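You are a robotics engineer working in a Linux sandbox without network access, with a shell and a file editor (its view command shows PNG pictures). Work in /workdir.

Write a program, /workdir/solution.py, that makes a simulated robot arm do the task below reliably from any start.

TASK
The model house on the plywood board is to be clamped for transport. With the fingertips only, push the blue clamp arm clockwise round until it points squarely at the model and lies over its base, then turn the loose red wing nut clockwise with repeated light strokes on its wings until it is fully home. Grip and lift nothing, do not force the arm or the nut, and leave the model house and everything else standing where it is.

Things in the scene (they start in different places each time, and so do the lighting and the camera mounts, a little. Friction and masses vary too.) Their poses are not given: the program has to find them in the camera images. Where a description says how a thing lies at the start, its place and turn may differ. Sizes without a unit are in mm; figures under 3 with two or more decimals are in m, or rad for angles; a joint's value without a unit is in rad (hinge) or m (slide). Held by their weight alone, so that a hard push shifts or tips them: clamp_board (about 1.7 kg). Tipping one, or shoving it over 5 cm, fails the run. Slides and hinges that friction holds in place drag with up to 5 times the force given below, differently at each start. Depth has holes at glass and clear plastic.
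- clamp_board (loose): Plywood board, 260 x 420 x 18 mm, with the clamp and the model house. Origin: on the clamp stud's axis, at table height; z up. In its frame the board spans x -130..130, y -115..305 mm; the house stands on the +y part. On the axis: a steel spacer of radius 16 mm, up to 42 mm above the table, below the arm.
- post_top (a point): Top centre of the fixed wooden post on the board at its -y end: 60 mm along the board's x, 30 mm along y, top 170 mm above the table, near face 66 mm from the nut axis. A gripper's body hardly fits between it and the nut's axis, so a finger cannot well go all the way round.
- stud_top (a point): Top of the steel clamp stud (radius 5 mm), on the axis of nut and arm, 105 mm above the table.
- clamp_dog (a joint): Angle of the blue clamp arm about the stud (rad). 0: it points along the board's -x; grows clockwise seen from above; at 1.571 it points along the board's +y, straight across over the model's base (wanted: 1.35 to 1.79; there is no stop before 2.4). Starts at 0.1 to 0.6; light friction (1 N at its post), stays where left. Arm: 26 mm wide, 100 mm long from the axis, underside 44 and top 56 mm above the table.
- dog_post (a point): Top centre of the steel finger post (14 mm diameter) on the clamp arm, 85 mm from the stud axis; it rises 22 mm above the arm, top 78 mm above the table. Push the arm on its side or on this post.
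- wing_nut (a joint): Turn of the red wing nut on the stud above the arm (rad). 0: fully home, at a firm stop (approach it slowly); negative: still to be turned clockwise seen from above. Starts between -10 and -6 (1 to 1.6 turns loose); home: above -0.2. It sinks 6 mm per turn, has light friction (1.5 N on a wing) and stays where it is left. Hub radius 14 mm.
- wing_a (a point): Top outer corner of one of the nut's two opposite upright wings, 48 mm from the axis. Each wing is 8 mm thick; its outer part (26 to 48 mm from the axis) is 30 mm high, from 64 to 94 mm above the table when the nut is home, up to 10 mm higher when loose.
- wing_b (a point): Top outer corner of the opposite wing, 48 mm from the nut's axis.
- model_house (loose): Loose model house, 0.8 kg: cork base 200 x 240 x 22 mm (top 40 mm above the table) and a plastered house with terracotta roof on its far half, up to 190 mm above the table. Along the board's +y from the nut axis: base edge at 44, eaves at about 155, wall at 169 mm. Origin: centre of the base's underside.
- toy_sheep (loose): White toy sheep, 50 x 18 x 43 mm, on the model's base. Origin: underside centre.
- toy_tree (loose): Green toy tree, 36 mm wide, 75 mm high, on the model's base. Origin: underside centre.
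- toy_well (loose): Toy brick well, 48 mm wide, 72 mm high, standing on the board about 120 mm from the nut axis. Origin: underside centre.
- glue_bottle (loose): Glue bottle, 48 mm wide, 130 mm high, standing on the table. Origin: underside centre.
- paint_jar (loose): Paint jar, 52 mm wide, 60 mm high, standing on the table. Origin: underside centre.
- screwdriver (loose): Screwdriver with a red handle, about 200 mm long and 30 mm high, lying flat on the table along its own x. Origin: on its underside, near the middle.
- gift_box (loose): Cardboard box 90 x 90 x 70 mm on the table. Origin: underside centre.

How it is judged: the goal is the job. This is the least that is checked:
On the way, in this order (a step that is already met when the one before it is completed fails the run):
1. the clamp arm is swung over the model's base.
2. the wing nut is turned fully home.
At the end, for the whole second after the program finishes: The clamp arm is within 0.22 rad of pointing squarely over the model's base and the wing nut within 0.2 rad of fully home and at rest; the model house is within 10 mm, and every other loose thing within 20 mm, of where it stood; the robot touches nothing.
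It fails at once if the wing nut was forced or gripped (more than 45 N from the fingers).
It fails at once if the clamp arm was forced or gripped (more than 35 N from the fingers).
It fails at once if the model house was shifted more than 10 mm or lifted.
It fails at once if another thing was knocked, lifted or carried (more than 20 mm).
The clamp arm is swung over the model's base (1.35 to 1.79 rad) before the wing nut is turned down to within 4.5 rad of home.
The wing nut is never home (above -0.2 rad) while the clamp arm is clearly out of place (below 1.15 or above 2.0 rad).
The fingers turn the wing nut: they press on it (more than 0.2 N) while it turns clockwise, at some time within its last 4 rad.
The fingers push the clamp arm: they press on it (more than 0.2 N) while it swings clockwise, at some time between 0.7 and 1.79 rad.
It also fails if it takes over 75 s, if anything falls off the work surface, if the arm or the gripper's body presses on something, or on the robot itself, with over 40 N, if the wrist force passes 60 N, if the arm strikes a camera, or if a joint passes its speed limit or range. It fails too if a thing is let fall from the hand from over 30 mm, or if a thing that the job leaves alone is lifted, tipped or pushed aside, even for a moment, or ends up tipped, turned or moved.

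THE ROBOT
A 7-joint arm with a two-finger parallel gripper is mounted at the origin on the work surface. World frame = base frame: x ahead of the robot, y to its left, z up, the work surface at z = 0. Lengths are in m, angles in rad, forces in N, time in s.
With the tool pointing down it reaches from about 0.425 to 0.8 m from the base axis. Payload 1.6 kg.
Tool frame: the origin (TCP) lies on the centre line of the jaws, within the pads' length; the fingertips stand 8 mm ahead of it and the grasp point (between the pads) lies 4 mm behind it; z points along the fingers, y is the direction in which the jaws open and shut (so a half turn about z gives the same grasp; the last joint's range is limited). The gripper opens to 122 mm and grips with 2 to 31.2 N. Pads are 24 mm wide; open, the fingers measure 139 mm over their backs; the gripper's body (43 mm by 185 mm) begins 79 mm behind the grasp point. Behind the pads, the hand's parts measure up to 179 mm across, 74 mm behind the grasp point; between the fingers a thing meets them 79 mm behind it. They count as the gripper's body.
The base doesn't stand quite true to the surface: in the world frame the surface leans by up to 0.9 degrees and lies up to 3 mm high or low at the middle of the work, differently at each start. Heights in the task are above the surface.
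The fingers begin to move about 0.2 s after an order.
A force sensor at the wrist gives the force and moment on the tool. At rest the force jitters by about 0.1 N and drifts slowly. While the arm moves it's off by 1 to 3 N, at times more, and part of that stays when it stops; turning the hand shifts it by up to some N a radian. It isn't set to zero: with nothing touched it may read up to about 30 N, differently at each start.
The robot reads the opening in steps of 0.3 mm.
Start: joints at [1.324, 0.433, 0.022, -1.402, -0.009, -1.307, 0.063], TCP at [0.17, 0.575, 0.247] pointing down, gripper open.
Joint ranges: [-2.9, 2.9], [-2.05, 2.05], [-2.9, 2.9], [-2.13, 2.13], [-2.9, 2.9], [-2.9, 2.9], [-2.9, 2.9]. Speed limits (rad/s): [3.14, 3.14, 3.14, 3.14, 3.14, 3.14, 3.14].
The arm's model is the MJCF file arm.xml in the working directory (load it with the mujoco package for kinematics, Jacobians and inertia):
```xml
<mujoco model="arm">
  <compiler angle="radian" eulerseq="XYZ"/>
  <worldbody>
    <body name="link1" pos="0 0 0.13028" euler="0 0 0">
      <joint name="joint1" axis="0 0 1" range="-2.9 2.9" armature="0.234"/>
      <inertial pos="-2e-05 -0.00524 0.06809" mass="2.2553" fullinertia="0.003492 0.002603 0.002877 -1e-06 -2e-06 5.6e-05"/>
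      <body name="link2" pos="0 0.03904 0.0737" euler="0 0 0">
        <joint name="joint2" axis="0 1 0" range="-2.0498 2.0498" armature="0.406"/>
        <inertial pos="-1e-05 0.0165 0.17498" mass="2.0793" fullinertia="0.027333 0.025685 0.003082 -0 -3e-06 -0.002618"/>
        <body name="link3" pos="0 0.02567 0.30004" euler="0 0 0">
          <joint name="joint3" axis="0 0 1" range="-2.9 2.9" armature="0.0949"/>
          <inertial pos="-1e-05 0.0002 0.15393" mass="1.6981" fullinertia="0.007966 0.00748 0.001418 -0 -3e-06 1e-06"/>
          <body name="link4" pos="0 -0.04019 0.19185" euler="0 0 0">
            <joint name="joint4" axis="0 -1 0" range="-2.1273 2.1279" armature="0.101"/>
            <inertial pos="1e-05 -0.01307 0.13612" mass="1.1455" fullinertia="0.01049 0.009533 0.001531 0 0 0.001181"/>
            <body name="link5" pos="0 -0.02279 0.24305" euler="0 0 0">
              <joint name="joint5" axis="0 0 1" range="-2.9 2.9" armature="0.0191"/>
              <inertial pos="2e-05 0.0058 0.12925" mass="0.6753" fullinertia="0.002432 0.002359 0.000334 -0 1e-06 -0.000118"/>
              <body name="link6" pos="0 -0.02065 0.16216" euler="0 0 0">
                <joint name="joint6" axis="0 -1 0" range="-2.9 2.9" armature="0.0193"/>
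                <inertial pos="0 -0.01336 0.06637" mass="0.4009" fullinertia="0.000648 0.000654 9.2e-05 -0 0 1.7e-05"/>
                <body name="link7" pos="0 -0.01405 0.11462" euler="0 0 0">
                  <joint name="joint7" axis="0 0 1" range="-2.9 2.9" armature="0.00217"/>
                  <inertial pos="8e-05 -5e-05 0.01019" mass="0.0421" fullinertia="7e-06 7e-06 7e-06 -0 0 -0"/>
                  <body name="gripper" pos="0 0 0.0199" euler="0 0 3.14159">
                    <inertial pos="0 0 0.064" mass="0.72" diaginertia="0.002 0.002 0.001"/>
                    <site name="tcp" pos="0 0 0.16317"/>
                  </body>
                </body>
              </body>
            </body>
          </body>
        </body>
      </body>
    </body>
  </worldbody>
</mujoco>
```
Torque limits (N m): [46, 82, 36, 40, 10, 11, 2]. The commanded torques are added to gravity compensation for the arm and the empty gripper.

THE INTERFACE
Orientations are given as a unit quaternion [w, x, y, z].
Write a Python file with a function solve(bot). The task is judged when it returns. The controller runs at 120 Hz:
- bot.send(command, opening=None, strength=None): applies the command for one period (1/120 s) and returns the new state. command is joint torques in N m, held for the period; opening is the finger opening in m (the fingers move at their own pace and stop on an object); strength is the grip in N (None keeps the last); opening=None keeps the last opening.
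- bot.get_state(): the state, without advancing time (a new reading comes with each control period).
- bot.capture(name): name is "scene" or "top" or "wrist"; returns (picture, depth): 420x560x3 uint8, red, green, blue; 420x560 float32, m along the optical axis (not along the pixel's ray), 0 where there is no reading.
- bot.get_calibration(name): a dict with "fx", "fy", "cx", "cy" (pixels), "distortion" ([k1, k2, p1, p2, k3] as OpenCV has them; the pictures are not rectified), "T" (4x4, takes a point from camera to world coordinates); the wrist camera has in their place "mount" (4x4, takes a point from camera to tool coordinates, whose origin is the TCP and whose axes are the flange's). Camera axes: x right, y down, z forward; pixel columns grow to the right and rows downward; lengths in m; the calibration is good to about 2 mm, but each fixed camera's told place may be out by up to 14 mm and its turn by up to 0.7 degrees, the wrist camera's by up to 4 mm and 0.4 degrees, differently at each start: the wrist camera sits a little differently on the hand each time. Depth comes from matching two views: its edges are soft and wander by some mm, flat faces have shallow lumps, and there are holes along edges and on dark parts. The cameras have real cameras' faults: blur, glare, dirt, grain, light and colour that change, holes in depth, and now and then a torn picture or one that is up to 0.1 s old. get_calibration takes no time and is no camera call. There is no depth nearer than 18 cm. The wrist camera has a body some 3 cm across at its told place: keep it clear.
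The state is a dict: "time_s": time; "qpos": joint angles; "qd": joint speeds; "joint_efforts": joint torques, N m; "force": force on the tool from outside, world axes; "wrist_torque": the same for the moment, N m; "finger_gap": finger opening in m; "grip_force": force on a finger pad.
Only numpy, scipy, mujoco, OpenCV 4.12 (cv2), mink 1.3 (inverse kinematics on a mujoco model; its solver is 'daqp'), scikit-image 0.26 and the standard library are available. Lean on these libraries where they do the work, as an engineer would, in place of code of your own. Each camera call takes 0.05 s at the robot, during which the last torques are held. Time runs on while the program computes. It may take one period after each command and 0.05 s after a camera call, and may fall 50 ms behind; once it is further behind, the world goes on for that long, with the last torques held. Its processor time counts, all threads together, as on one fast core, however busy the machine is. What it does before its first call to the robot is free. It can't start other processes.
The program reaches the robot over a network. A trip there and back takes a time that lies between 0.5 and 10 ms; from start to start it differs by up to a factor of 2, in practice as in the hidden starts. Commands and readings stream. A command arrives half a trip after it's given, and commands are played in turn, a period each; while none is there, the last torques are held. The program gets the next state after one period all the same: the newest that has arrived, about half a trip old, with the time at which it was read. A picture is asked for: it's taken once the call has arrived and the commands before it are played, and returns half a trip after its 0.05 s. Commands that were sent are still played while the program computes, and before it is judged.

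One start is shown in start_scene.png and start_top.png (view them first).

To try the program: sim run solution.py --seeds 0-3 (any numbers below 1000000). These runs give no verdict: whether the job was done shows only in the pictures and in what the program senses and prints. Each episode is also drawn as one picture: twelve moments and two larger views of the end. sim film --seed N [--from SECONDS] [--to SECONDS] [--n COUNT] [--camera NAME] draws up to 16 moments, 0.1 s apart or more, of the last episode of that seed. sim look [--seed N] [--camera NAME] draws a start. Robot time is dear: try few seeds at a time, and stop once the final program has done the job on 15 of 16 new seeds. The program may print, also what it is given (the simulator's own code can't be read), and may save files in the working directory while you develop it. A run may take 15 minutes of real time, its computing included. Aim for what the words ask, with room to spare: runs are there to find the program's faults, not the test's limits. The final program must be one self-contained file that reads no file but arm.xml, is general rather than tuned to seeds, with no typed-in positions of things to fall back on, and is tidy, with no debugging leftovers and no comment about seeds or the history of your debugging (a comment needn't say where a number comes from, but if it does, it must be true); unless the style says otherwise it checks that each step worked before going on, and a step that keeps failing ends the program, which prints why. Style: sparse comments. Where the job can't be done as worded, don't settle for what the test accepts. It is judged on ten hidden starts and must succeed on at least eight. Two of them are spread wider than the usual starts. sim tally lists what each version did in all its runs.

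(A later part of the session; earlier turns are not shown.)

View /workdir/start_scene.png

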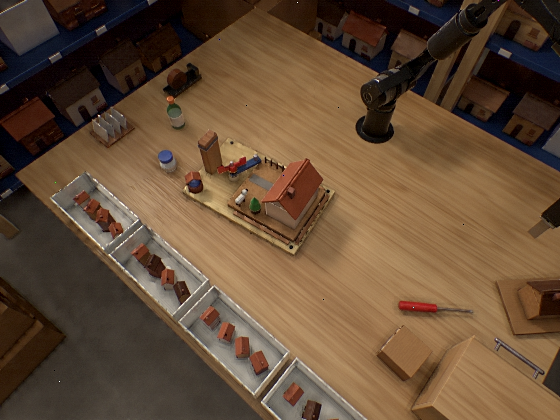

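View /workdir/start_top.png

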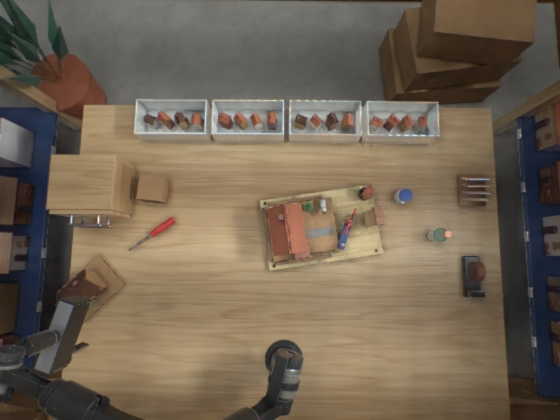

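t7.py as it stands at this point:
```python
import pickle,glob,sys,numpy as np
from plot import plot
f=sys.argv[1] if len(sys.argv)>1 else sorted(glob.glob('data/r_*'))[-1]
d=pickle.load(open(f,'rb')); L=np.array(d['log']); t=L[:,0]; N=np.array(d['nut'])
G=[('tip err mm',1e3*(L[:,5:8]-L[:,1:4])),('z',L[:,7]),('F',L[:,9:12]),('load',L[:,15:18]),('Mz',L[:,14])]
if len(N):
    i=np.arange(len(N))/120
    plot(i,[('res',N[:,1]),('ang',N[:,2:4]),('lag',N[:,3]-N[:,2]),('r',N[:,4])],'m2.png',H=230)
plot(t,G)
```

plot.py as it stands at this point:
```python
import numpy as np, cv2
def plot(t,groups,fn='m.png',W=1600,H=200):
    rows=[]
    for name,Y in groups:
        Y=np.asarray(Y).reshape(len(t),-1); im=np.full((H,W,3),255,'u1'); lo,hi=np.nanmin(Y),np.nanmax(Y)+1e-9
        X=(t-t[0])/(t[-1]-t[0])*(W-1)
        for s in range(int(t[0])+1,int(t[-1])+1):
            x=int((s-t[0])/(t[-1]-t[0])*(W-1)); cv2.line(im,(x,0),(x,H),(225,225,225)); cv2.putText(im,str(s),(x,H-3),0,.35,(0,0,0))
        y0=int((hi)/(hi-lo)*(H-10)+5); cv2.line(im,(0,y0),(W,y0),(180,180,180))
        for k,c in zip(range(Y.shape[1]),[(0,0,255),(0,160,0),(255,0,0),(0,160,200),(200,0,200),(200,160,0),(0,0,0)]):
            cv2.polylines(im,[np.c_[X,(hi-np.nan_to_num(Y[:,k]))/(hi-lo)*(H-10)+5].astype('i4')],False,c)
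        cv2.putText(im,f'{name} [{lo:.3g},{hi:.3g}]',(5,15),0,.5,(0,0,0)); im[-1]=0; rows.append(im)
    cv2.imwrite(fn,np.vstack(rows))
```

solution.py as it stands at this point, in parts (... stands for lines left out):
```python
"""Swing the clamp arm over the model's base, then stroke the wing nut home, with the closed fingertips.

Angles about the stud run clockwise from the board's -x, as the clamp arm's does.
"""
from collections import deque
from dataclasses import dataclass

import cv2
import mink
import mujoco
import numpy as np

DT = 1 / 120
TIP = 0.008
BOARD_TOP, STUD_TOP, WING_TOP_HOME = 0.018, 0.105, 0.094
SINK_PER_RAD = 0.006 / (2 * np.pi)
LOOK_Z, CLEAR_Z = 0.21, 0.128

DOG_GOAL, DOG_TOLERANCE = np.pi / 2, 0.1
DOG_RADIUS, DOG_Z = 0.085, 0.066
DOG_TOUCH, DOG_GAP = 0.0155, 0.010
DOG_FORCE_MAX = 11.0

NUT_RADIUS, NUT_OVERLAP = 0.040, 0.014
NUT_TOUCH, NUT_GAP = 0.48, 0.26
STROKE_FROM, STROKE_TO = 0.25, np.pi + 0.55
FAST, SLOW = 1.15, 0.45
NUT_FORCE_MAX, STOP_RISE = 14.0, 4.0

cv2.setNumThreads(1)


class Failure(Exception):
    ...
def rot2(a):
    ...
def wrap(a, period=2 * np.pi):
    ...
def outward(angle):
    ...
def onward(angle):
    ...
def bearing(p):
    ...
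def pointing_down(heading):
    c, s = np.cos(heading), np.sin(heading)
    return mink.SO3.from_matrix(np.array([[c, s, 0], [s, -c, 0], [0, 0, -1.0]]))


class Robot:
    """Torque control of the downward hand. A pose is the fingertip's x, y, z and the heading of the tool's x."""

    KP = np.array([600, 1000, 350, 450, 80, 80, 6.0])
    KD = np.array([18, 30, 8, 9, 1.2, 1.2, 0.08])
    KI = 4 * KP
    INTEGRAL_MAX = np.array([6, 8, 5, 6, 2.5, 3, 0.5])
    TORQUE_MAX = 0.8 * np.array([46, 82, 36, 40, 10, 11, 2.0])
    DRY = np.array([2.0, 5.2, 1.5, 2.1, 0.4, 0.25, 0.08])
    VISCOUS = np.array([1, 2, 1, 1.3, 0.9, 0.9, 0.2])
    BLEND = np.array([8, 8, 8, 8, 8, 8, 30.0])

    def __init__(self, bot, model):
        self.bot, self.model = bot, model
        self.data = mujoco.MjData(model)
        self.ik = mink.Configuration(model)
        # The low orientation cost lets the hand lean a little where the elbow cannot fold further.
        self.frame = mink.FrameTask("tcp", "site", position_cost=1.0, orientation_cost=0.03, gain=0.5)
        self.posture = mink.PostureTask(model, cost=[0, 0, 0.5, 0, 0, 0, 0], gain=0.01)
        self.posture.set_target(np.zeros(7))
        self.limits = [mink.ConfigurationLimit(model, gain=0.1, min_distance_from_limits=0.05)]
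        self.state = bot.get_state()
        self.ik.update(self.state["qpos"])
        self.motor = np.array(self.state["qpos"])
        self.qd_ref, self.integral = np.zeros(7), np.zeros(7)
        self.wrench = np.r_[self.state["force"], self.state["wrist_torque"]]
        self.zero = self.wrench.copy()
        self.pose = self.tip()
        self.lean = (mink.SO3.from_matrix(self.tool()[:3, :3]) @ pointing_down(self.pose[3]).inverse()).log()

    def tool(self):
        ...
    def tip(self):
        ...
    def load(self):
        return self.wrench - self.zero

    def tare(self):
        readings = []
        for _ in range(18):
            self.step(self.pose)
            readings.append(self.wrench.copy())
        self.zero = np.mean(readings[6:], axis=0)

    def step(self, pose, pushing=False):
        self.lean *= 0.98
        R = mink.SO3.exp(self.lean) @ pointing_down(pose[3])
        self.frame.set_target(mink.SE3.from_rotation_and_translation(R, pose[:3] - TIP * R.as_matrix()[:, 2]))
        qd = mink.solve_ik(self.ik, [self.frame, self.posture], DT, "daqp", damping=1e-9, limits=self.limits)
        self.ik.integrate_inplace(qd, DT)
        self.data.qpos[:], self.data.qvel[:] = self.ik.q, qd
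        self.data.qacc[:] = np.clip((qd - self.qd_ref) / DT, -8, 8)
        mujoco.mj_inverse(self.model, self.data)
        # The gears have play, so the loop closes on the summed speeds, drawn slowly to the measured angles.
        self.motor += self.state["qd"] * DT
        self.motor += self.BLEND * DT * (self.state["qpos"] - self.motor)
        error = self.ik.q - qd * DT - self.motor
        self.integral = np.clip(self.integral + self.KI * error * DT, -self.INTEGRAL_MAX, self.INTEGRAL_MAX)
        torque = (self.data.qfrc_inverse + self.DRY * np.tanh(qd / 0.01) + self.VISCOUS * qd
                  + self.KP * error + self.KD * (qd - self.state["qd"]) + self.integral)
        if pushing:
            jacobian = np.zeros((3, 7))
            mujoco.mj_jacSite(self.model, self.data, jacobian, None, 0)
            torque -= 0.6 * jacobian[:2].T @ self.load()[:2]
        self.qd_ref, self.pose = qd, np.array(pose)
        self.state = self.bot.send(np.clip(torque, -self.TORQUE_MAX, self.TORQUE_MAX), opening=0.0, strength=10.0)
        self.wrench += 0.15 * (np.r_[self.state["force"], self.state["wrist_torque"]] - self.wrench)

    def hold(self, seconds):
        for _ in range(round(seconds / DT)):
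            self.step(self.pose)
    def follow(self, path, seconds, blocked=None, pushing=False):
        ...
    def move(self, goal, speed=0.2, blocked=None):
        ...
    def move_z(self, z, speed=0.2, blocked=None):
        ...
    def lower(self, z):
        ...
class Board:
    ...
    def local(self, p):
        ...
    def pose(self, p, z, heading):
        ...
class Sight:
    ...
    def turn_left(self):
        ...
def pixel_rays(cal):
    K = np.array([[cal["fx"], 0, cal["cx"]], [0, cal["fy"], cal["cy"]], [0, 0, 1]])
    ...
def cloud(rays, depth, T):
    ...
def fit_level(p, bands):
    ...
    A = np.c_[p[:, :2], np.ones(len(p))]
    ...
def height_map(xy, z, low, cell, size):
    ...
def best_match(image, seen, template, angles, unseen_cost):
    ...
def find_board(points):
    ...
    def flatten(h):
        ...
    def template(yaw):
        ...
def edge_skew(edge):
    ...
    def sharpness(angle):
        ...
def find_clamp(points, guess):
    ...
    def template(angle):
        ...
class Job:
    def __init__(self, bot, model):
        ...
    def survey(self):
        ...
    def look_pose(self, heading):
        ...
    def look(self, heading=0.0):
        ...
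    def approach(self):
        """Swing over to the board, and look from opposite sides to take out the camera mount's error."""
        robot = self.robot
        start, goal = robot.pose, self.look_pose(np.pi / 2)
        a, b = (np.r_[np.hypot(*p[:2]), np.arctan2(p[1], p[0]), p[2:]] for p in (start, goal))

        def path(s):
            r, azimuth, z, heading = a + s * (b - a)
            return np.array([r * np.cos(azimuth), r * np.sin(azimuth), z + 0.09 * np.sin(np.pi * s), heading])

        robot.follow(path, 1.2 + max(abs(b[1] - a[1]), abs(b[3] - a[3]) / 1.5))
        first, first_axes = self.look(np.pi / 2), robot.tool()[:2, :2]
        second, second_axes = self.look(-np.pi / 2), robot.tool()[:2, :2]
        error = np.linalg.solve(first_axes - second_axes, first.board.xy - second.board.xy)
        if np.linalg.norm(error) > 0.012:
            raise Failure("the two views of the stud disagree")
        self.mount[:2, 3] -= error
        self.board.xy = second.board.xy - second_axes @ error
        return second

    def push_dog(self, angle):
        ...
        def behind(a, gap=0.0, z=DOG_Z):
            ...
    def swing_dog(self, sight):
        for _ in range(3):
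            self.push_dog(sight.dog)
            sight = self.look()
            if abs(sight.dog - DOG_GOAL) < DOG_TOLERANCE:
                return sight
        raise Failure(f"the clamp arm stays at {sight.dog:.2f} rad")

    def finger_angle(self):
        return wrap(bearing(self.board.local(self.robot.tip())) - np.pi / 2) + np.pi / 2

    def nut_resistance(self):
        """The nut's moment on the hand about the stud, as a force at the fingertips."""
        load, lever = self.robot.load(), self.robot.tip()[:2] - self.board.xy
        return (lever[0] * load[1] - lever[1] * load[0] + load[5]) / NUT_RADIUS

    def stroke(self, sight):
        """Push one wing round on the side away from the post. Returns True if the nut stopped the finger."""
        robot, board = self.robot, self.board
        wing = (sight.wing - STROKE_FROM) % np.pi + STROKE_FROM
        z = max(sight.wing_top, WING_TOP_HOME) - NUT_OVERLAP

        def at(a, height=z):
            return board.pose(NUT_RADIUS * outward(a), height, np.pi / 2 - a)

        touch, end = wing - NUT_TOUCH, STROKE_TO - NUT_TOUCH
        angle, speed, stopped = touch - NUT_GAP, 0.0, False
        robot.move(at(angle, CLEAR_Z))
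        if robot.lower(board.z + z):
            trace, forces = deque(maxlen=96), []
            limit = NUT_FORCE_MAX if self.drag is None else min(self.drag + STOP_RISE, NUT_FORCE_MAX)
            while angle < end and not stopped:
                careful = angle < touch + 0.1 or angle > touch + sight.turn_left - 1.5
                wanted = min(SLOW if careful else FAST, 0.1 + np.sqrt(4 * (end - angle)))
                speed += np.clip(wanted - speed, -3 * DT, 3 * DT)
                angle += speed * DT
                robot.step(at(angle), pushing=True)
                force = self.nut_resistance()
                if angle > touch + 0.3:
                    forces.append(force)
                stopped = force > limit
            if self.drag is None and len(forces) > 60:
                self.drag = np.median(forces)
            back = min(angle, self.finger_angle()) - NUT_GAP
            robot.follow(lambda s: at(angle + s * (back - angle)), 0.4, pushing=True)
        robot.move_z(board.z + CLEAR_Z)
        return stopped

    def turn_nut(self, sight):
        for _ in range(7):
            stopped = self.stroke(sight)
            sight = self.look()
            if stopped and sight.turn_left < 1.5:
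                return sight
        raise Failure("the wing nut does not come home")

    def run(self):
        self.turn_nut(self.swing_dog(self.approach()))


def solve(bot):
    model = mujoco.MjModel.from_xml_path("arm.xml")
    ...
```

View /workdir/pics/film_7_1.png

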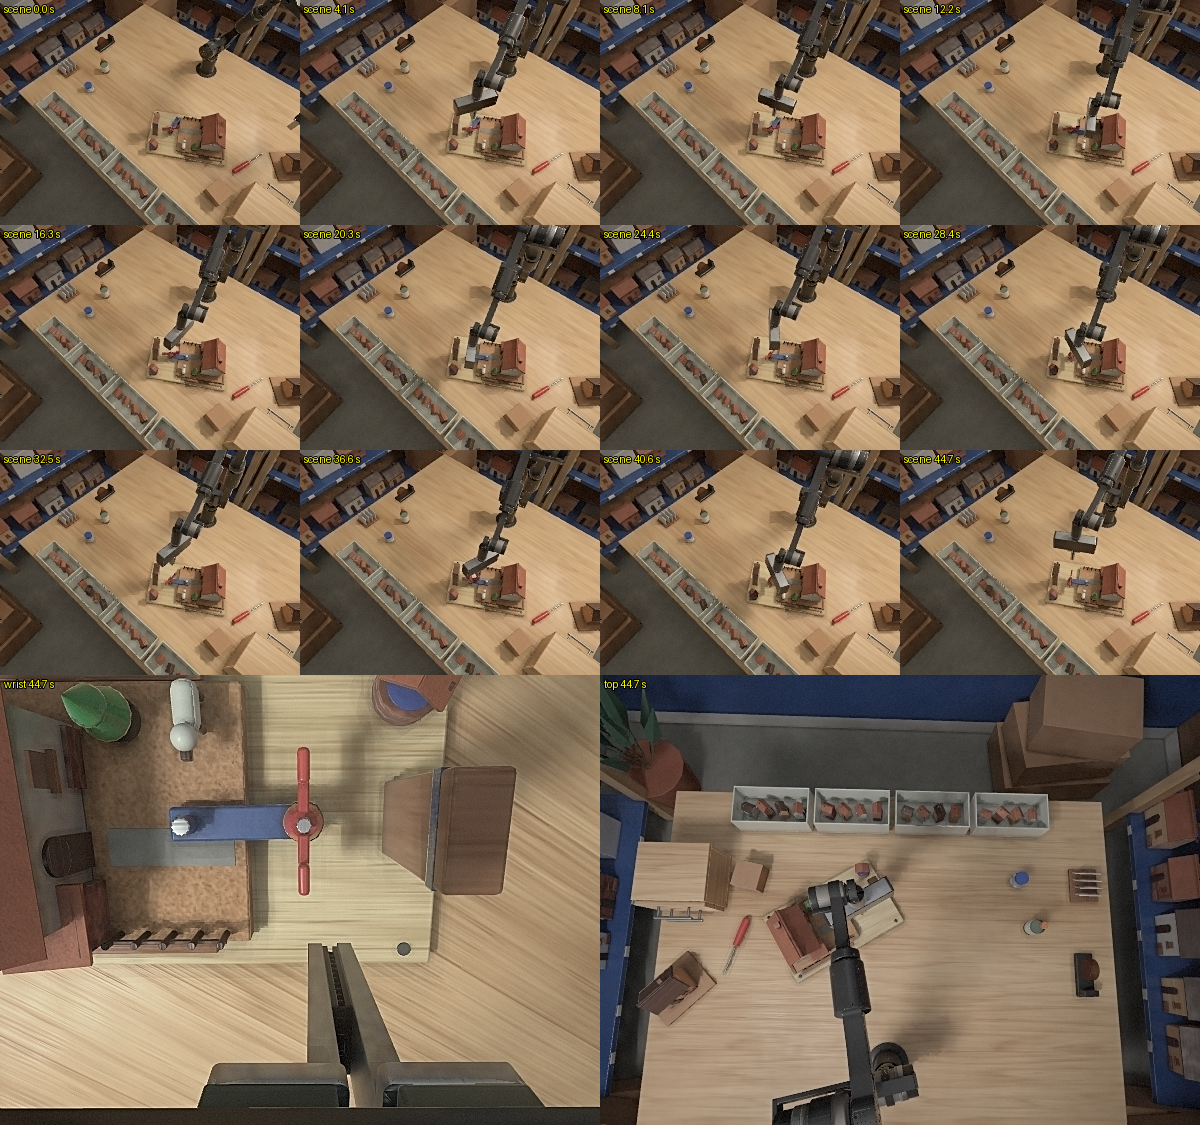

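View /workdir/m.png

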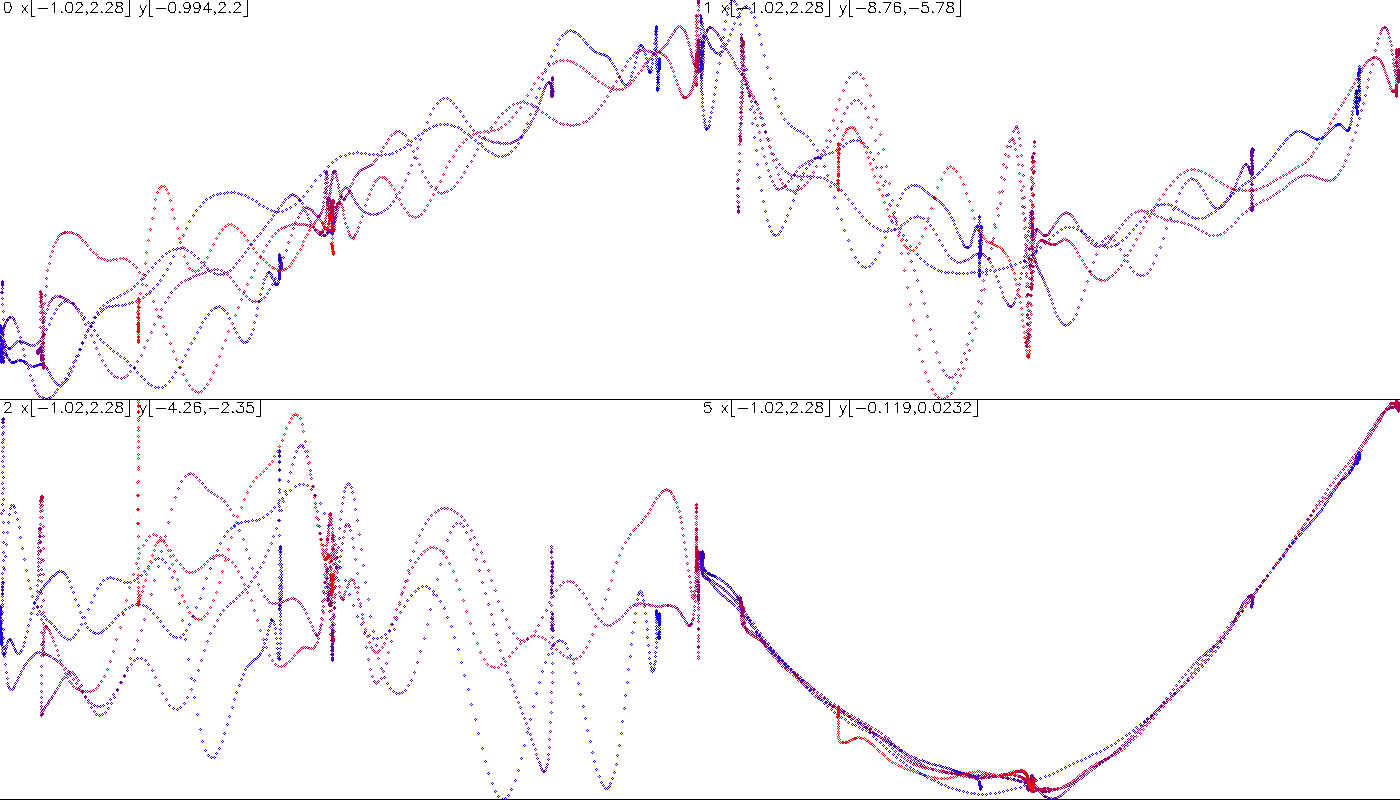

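```bash
cd /workdir; python - <<'E'
s=open('solution.py').read()
def rep(a,b):
    global s
    assert s.count(a)==1,a
    s=s.replace(a,b)
rep("from collections import deque\n","")
rep("    BLEND = np.array([8, 8, 8, 8, 8, 8, 30.0])\n","    BLEND_FREE = np.array([2, 8, 2, 8, 3, 4, 30.0])\n    BLEND_PUSHING = np.array([8, 8, 8, 8, 8, 8, 30.0])\n")
rep("self.motor += self.BLEND * DT * (self","self.motor += (self.BLEND_PUSHING if pushing else self.BLEND_FREE) * DT * (self")
rep("""        self.zero = self.wrench.copy()
""","""        self.zero, self.swing = np.zeros(6), np.zeros((2, 6))
        self.free_above, self.free_readings = np.inf, []
""")
rep("""        return self.wrench - self.zero

    def tare(self):
        readings = []
        for _ in range(18):
            self.step(self.pose)
            readings.append(self.wrench.copy())
        self.zero = np.mean(readings[6:], axis=0)
""","""        return self.wrench - self.zero - [np.cos(self.pose[3]), np.sin(self.pose[3])] @ self.swing

    def tare(self):
        \"\"\"Zero the force sensor. The part of its offset that turns with the hand is fitted to free readings.\"\"\"
        heading, wrench = np.hsplit(np.array(self.free_readings[::4]), [1])
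        basis = np.hstack([np.cos(heading), np.sin(heading), np.ones_like(heading)])
        self.swing = np.linalg.lstsq(basis, wrench, rcond=None)[0][:2]
        self.hold(0.05)
        loads = []
        for _ in range(15):
            self.step(self.pose)
            loads.append(self.load())
        self.zero += np.mean(loads, axis=0)
""")
rep("""- self.wrench)

    def hold""","""- self.wrench)
        if pose[2] > self.free_above:
            self.free_readings.append(np.r_[pose[3], self.wrench])

    def hold""")
rep("""        second, second_axes""","""        robot.free_above = self.board.z + CLEAR_Z - 0.005
        second, second_axes""")
a=s.index("    def stroke(self"); b=s.index("    def run(self")
s=s[:a]+'''    def on_wing_path(self, angle, z):
        return self.board.pose(NUT_RADIUS * outward(angle), z, np.pi / 2 - angle)

    def press(self, angle, end, z, fast):
        """Push on round the stud, then draw back. Returns the finger's angle if it was stopped, else None."""
        robot = self.robot
        limit = NUT_FORCE_MAX if self.drag is None else min(self.drag + STOP_RISE, NUT_FORCE_MAX)
        speed, stopped, drags = 0.0, False, []
        while angle < end and not stopped:
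            hurry = fast[0] < angle < fast[1]
            wanted = min(FAST if hurry else SLOW, 0.1 + np.sqrt(4 * (end - angle)))
            speed += np.clip(wanted - speed, -3 * DT, 3 * DT)
            angle += speed * DT
            robot.step(self.on_wing_path(angle, z), pushing=True)
            force = self.nut_resistance()
            stopped = force > limit
            if hurry:
                drags.append(force)
        if len(drags) > 50 and not stopped:
            self.drag = np.median(drags)
        reached = self.finger_angle()
        back = min(angle, reached) - NUT_RELEASE
        robot.follow(lambda s: self.on_wing_path(angle + s * (back - angle), z), 0.5, pushing=True)
        return reached if stopped else None

    def stroke(self, sight):
        """Stroke one wing round the side away from the post. True if two presses stop at the same place."""
        robot = self.robot
        touch = (sight.wing - STROKE_FROM) % np.pi + STROKE_FROM - NUT_TOUCH
        z = max(sight.wing_top, WING_TOP_HOME) - NUT_OVERLAP
        fast = touch + 0.15, touch + sight.turn_left - SLOW_TURN
        angle, end = touch - NUT_GAP, STROKE_TO - NUT_TOUCH
        stop, firm = np.inf, False
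        robot.move(self.on_wing_path(angle, CLEAR_Z))
        if robot.lower(self.board.z + z):
            for _ in range(4):
                last, stop = stop, self.press(angle, end, z, fast)
                if stop is None:
                    break
                if firm := abs(stop - last) < 0.06:
                    break
                angle, end, fast = self.sweep_angle(robot.pose), max(end, stop + 0.3), (0, 0)
                robot.tare()
        robot.move_z(self.board.z + CLEAR_Z)
        return firm

    def turn_nut(self, sight):
        for _ in range(6):
            firm = self.stroke(sight)
            sight = self.look()
            if firm and sight.turn_left < 1.0:
                return sight
        raise Failure("the wing nut does not come home")

'''+s[b:]
rep("""    def finger_angle(self):
        return wrap(bearing(self.board.local(self.robot.tip())) - np.pi / 2) + np.pi / 2
""","""    def sweep_angle(self, pose):
        return wrap(bearing(self.board.local(pose)) - np.pi / 2) + np.pi / 2
""")
rep("self.finger_angle()","self.sweep_angle(robot.tip())")
rep("NUT_TOUCH, NUT_GAP = 0.48, 0.26","NUT_TOUCH, NUT_GAP, NUT_RELEASE = 0.47, 0.26, 0.17")
rep("FAST, SLOW = 1.15, 0.45","FAST, SLOW, SLOW_TURN = 1.15, 0.45, 0.8")
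open('solution.py','w').write(s)
E
sed -i 's/self.finger_angle()/self.sweep_angle(self.robot.tip())/' devtail.py
cat solution.py devtail.py > dev.py; sim run dev.py --seeds 2-4; python t7.py
```

View /workdir/m.png

View /workdir/m2.png

```text
seed 2: ran (43.44 s, 0.13 s of it while the program computed)
  peaks (forces smoothed over 0.04 s; joint_speed as a share of its limit): {'wrist_N': 9.36, 'joint_speed': 0.76}
  printed:
      3.6 look xy [ 434.7 -184.3] yaw -0.888 z -4.3 dog 0.405 wing 2.878 left 6.33
      6.6 look xy [ 435.  -178.4] yaw -0.888 z -4.3 dog 0.410 wing 2.875 left 6.34
     15.4 look xy [ 434.  -180.5] yaw -0.883 z -4.3 dog 1.581 wing 2.887 left 6.25
          stroke False drag 2.1 max 2.5 end 3.70 r 39..41
     21.9 look xy [ 434.6 -179.9] yaw -0.883 z -4.3 dog 1.578 wing 0.603 left 5.49
          stroke False drag 1.9 max 2.6 end 3.77 r 39..42
     31.1 look xy [ 434.3 -180.9] yaw -0.883 z -4.3 dog 1.570 wing 0.636 left 2.45
          stroke True drag 1.9 max 6.1 end 3.20 r 39..42
     42.0 look xy [ 434.4 -180.4] yaw -0.888 z -4.3 dog 1.569 wing 0.001 left -0.43
    data/r_1799217990919856034.pkl
seed 3: ran (44.36 s, 0.24 s of it while the program computed)
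  peaks (forces smoothed over 0.04 s; joint_speed as a share of its limit): {'wrist_N': 16.28, 'joint_speed': 0.75}
  printed:
      3.6 look xy [ 595.5 -174.5] yaw 0.282 z -2.0 dog 0.480 wing 2.307 left 6.76
      6.5 look xy [ 594.6 -175. ] yaw 0.282 z -2.0 dog 0.476 wing 2.324 left 7.01
     15.1 look xy [ 594.8 -174.6] yaw 0.287 z -1.8 dog 1.583 wing 2.326 left 6.84
          stroke False drag 1.7 max 2.3 end 3.68 r 38..41
     22.1 look xy [ 594.8 -174.9] yaw 0.282 z -1.9 dog 1.584 wing 0.515 left 5.38
          stroke False drag 1.7 max 2.4 end 3.68 r 39..42
     31.5 look xy [ 594.4 -174.6] yaw 0.287 z -1.9 dog 1.586 wing 0.548 left 2.30
          stroke True drag 1.7 max 6.0 end 3.21 r 36..44
     42.9 look xy [ 600.8 -179. ] yaw 0.292 z -1.9 dog 1.589 wing 0.012 left -0.47
    data/r_1799217995272893991.pkl
seed 4: ran (46.37 s, 0.11 s of it while the program computed)
  peaks (forces smoothed over 0.04 s; joint_speed as a share of its limit): {'wrist_N': 8.36, 'joint_speed': 0.76}
  printed:
      3.7 look xy [ 451.3 -186.5] yaw -0.586 z -1.2 dog 0.443 wing 1.539 left 7.94
      6.6 look xy [ 450.3 -187.2] yaw -0.591 z -1.2 dog 0.422 wing 1.539 left 7.93
     15.4 look xy [ 449.6 -188.2] yaw -0.591 z -1.2 dog 1.591 wing 1.534 left 7.93
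          stroke False drag 1.8 max 2.3 end 3.69 r 38..43
     23.0 look xy [ 449.5 -187.8] yaw -0.591 z -1.2 dog 1.575 wing 0.558 left 5.72
          stroke False drag 1.9 max 2.6 end 3.71 r 39..42
     32.3 look xy [ 449.2 -188.6] yaw -0.591 z -1.2 dog 1.572 wing 0.569 left 2.58
          stroke True drag 1.9 max 6.1 end 3.29 r 37..42
     45.0 look xy [ 446.9 -191.9] yaw -0.596 z -1.2 dog 1.563 wing 3.138 left -0.03
    data/r_1799218001314229962.pkl
seed 2 drawn, picture: /workdir/pics/film_10_2.png
seed 3 drawn, picture: /workdir/pics/film_10_3.png
seed 4 drawn, picture: /workdir/pics/film_10_4.png
3 run
```

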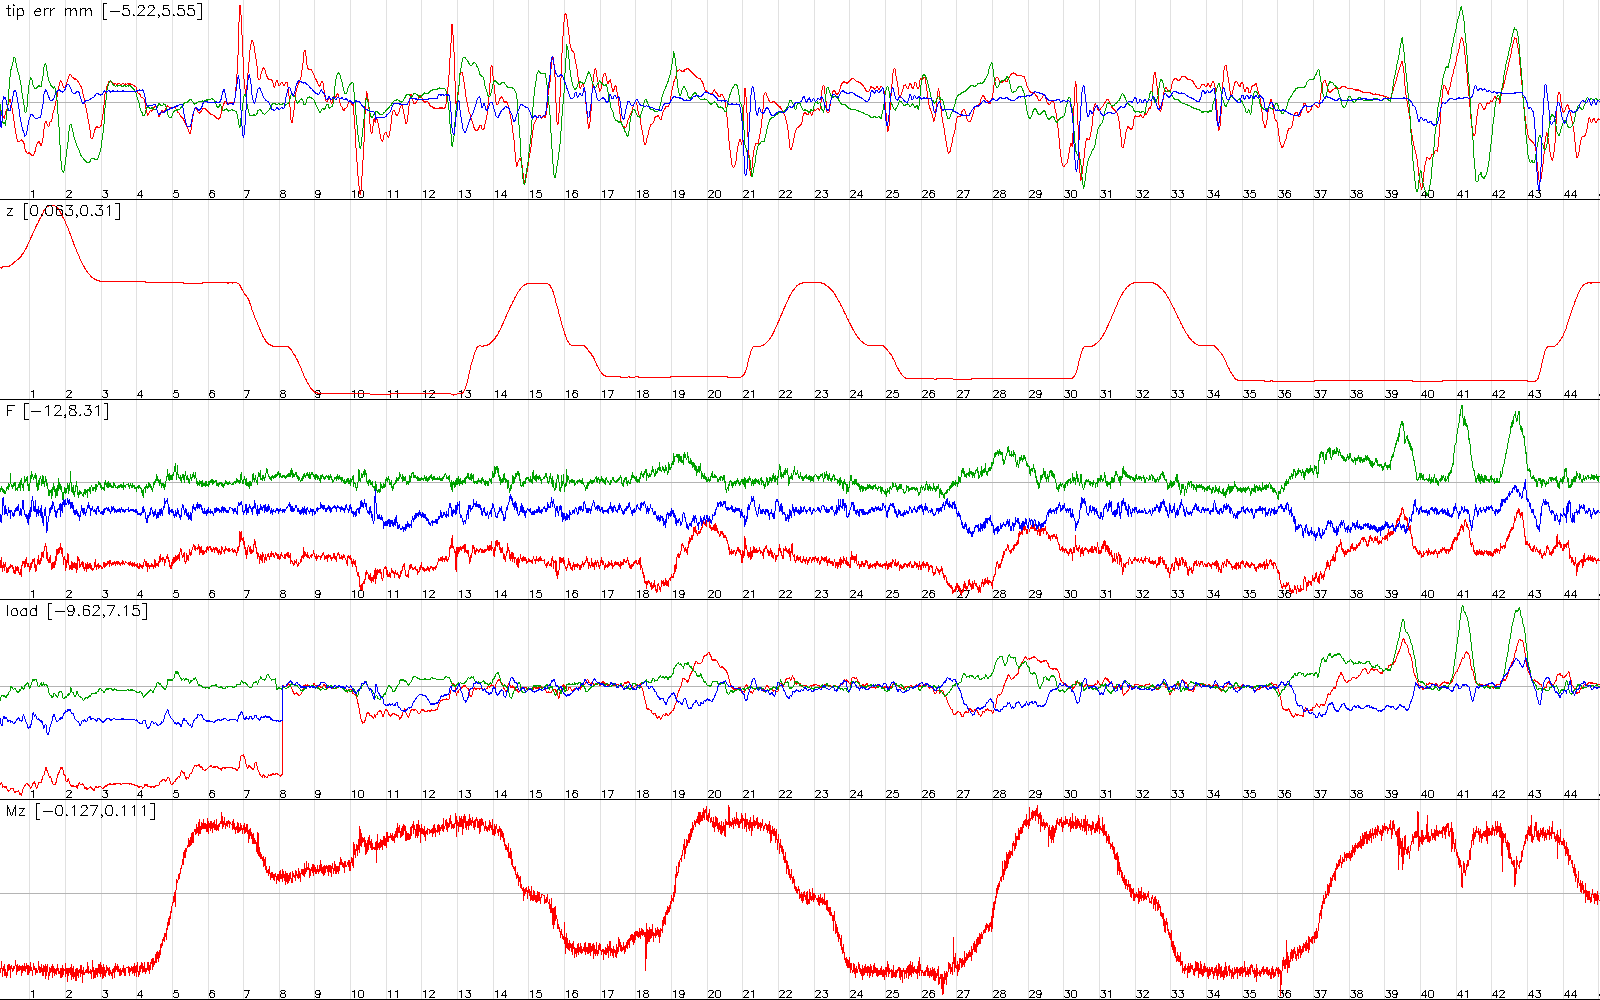

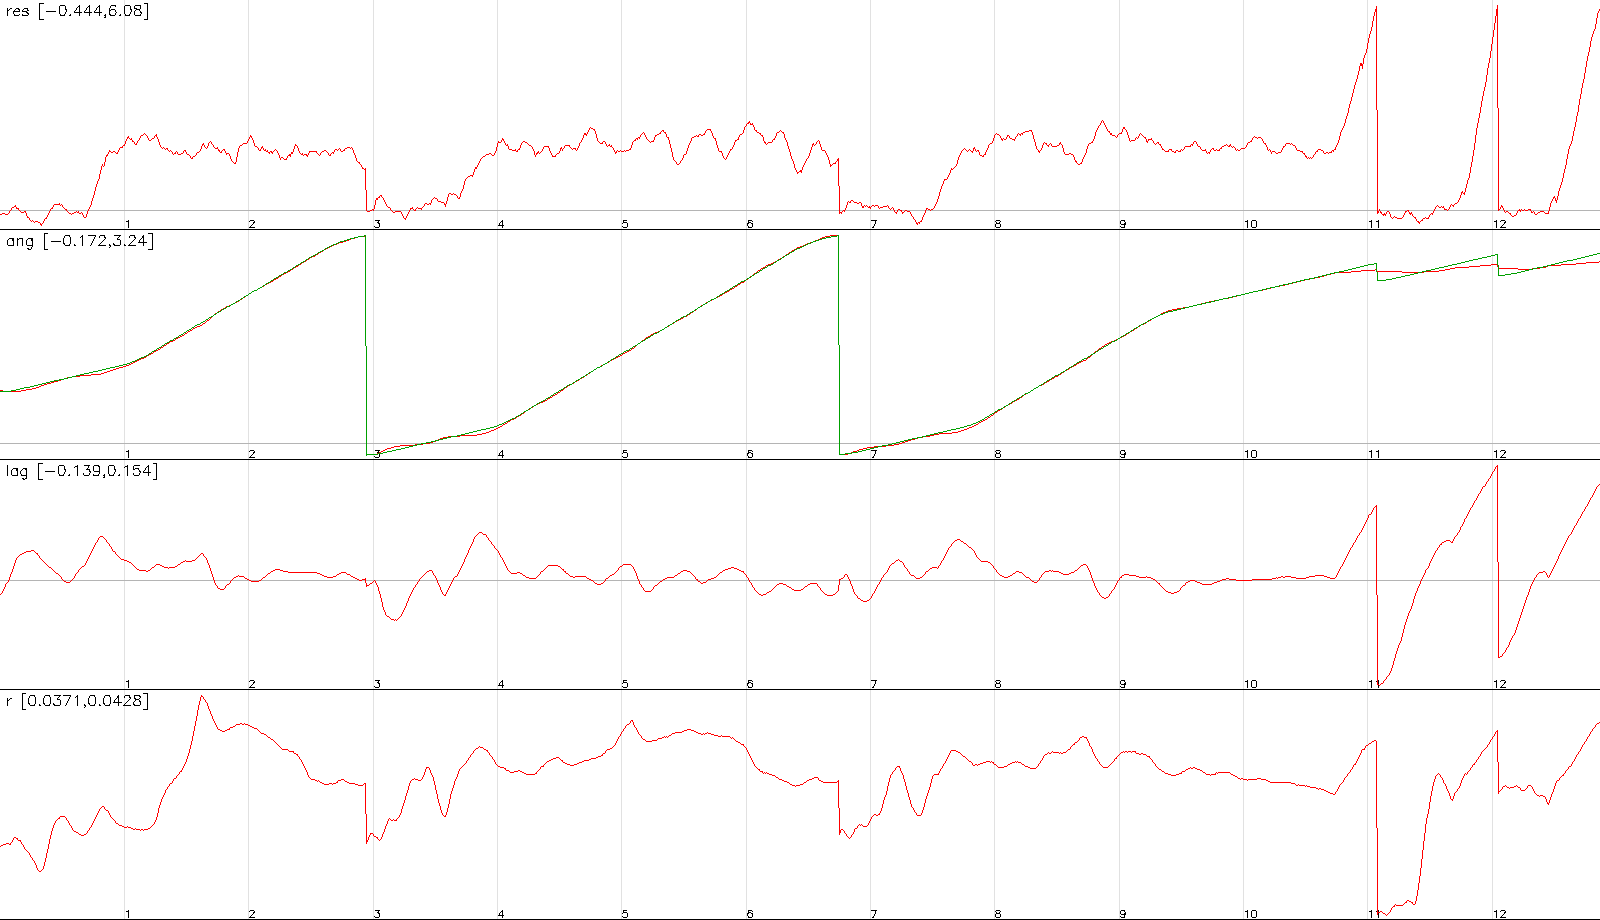

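```bash
cd /workdir; cat > t9.py <<'E'
import pickle,glob,sys,numpy as np
from plot import plot
from solution import *
d=pickle.load(open(sys.argv[1],'rb')); L=np.array(d['log']); L=L[(L[:,0]>float(sys.argv[2]))&(L[:,0]<float(sys.argv[3]))]; t=L[:,0]
xy,yaw,z=d['views'][-1][1]; B=Board(xy,yaw,z); p=B.local(L[:,5:7]); r=B.local(L[:,1:3]); a=wrap(bearing(p)-1.57)+1.57; F=L[:,15:17]@rot2(yaw)
plot(t,[('ang act,ref',np.c_[a,wrap(bearing(r)-1.57)+1.57]),('r',np.linalg.norm(p,axis=1)),('z',L[:,[7,3]]-z),('F rad,tan,z',np.c_[(F*outward(a).T).sum(1),(F*onward(a).T).sum(1),L[:,17]]),('M',L[:,18:21])],sys.argv[4])
E
python t9.py data/r_1799217995272893991.pkl 37 42.5 m.png; python t9.py data/r_1799218001314229962.pkl 38.5 44 m2.png
```

View /workdir/m.png

View /workdir/m2.png

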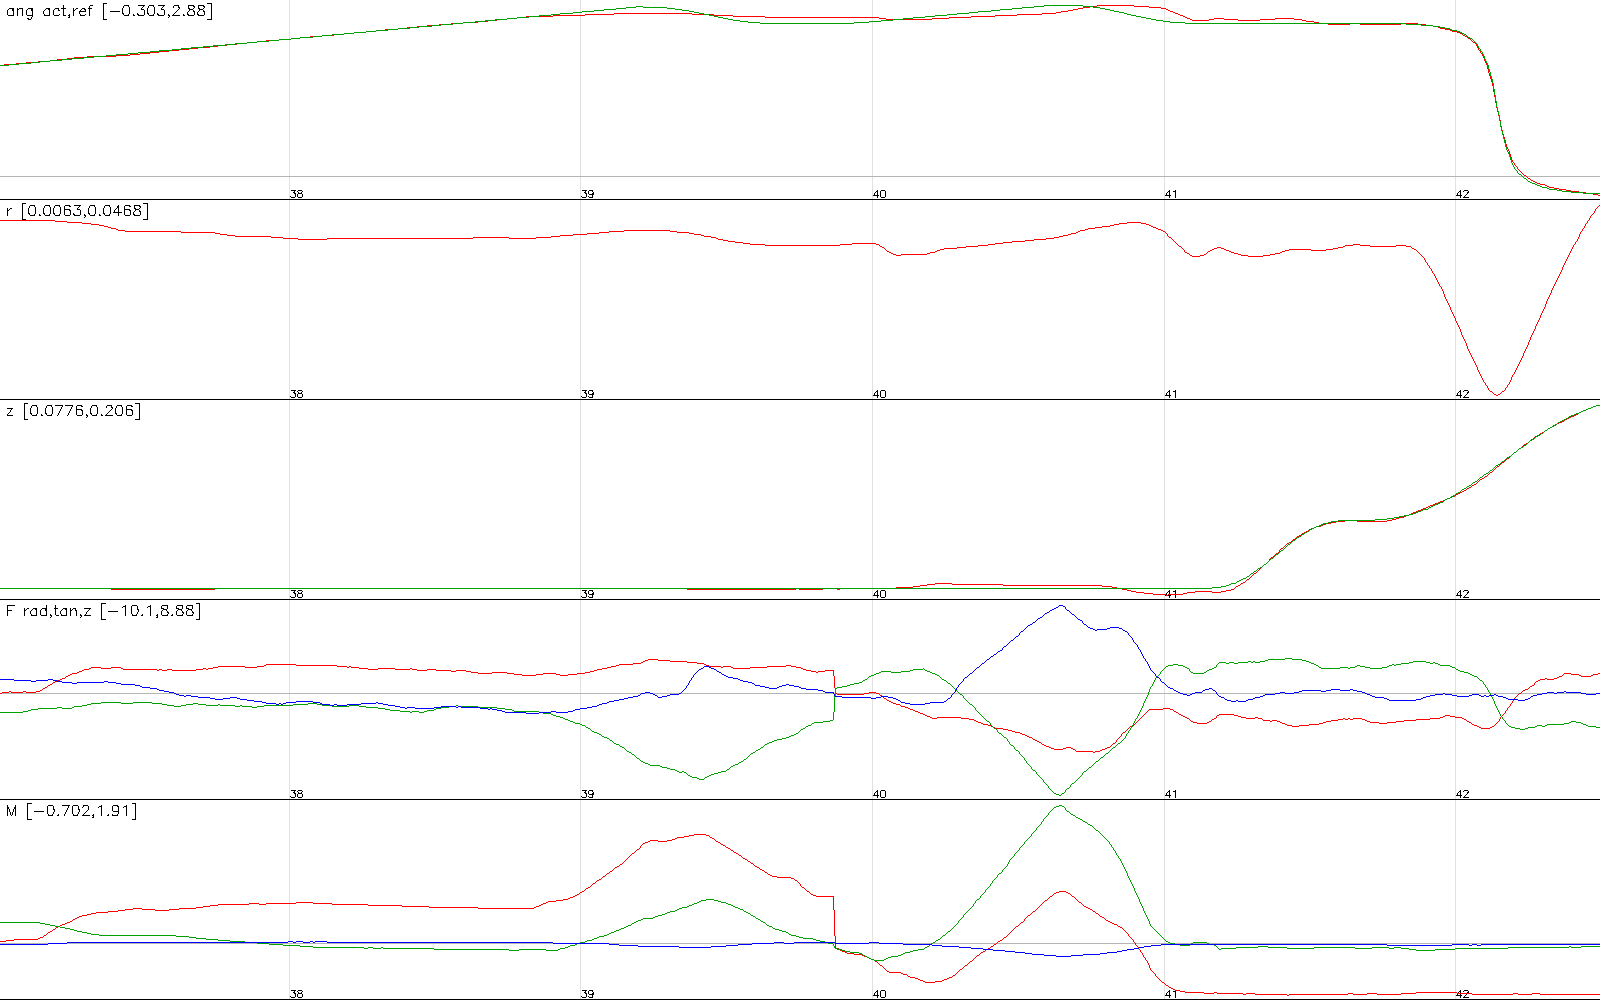

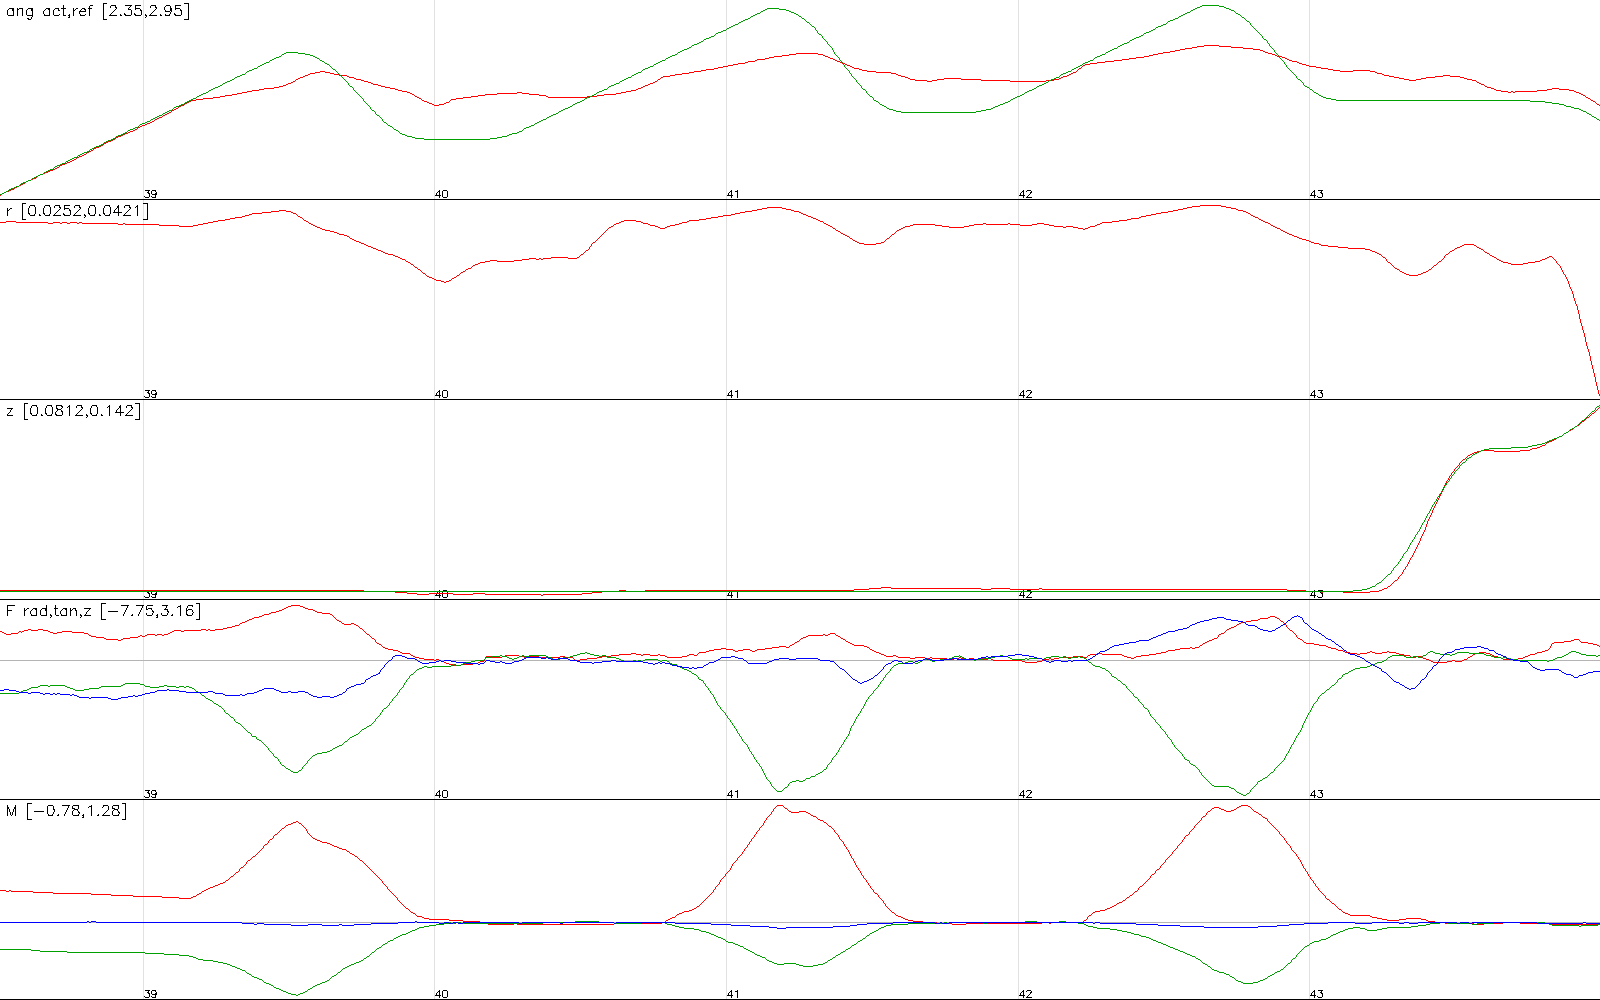

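```bash
cd /workdir; cat > t10.py <<'E'
import pickle,glob,sys,numpy as np
from solution import *
for f in sorted(glob.glob('data/r_*')):
    d=pickle.load(open(f,'rb')); print(f)
    for P,g in d['views'][2:]:
        s=find_clamp(P,Board(*g)); B=s.board; p=B.local(P); r=np.linalg.norm(p,axis=1)
        pl=fit_level(np.c_[p,P[:,2]][(abs(p[:,0])<.11)&(abs(p[:,1]+.03)<.06)&(abs(P[:,2]-B.z-.018)<.01)],(.005,.002)); h=P[:,2]-p@pl[:2]-pl[2]+.018
        true=(-s.wing+.2)%np.pi-.2; true+=np.pi*round((s.turn_left+.4-true)/np.pi)
        roof=[(y,round(1e3*np.percentile(np.r_[0,h[(abs(p[:,1]-y/1e3)<.002)&(abs(p[:,0])<.06)]],99))) for y in (140,145,150,155,160,170)]
        print(f'bias {s.turn_left-true:.2f} stud {1e3*np.median(h[r<.002]):.2f} base {1e3*np.median(h[(abs(p[:,0])<.04)&(abs(p[:,1]-.09)<.03)&(h<.045)]):.2f}',roof, round(1e3*np.percentile(p[(h>.12)&(h<.165)&(p[:,1]<0)&(abs(p[:,0])<.025),1],50),1))
    L=np.array(d['log']); k=(L[:,21]>0)&(L[:,0]<14); print('dog F',np.percentile(np.linalg.norm(L[k,15:17],axis=1),[50,99]).round(1))
E
python t10.py
```

```text
data/r_1799217737981903729.pkl
bias -0.79 stud 104.85 base 40.40 [(140, 72), (145, 59), (150, 46), (155, 89), (160, 90), (170, 99)] -65.9
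bias -0.70 stud 104.41 base 40.54 [(140, 64), (145, 50), (150, 43), (155, 89), (160, 91), (170, 102)] -65.9
bias -0.87 stud 104.73 base 40.52 [(140, 71), (145, 57), (150, 46), (155, 89), (160, 91), (170, 98)] -66.3
bias -0.67 stud 104.42 base 40.42 [(140, 74), (145, 60), (150, 47), (155, 89), (160, 91), (170, 102)] -66.3
dog F [4.3 4.9]
data/r_1799217990919856034.pkl
bias -0.29 stud 105.00 base 40.62 [(140, 58), (145, 45), (150, 43), (155, 90), (160, 91), (170, 95)] -66.1
bias -0.19 stud 104.93 base 40.58 [(140, 62), (145, 50), (150, 43), (155, 90), (160, 91), (170, 94)] -66.8
bias -0.06 stud 104.90 base 40.53 [(140, 64), (145, 49), (150, 43), (155, 90), (160, 91), (170, 95)] -66.0
bias -0.43 stud 105.20 base 40.58 [(140, 67), (145, 52), (150, 44), (155, 90), (160, 91), (170, 94)] -66.5
dog F [3.6 4.6]
data/r_1799217995272893991.pkl
bias -0.26 stud 105.35 base 40.60 [(140, 55), (145, 45), (150, 42), (155, 89), (160, 91), (170, 101)] -66.2
bias -0.39 stud 105.11 base 40.51 [(140, 60), (145, 49), (150, 43), (155, 89), (160, 91), (170, 97)] -66.2
bias -0.29 stud 105.25 base 40.54 [(140, 46), (145, 43), (150, 42), (155, 89), (160, 91), (170, 98)] -66.5
bias -0.46 stud 105.33 base 40.58 [(140, 57), (145, 44), (150, 43), (155, 90), (160, 91), (170, 109)] -66.1
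dog F [5.3 6.2]
data/r_1799218001314229962.pkl
bias 0.04 stud 105.59 base 40.69 [(140, 56), (145, 46), (150, 43), (155, 90), (160, 91), (170, 98)] -65.6
bias -0.01 stud 105.24 base 40.68 [(140, 53), (145, 43), (150, 43), (155, 90), (160, 91), (170, 95)] -66.0
bias 0.01 stud 105.40 base 40.76 [(140, 59), (145, 46), (150, 43), (155, 90), (160, 91), (170, 95)] -64.9
bias -0.03 stud 105.37 base 40.75 [(140, 54), (145, 43), (150, 43), (155, 90), (160, 91), (170, 99)] -65.3
dog F [2.3 3.2]
```

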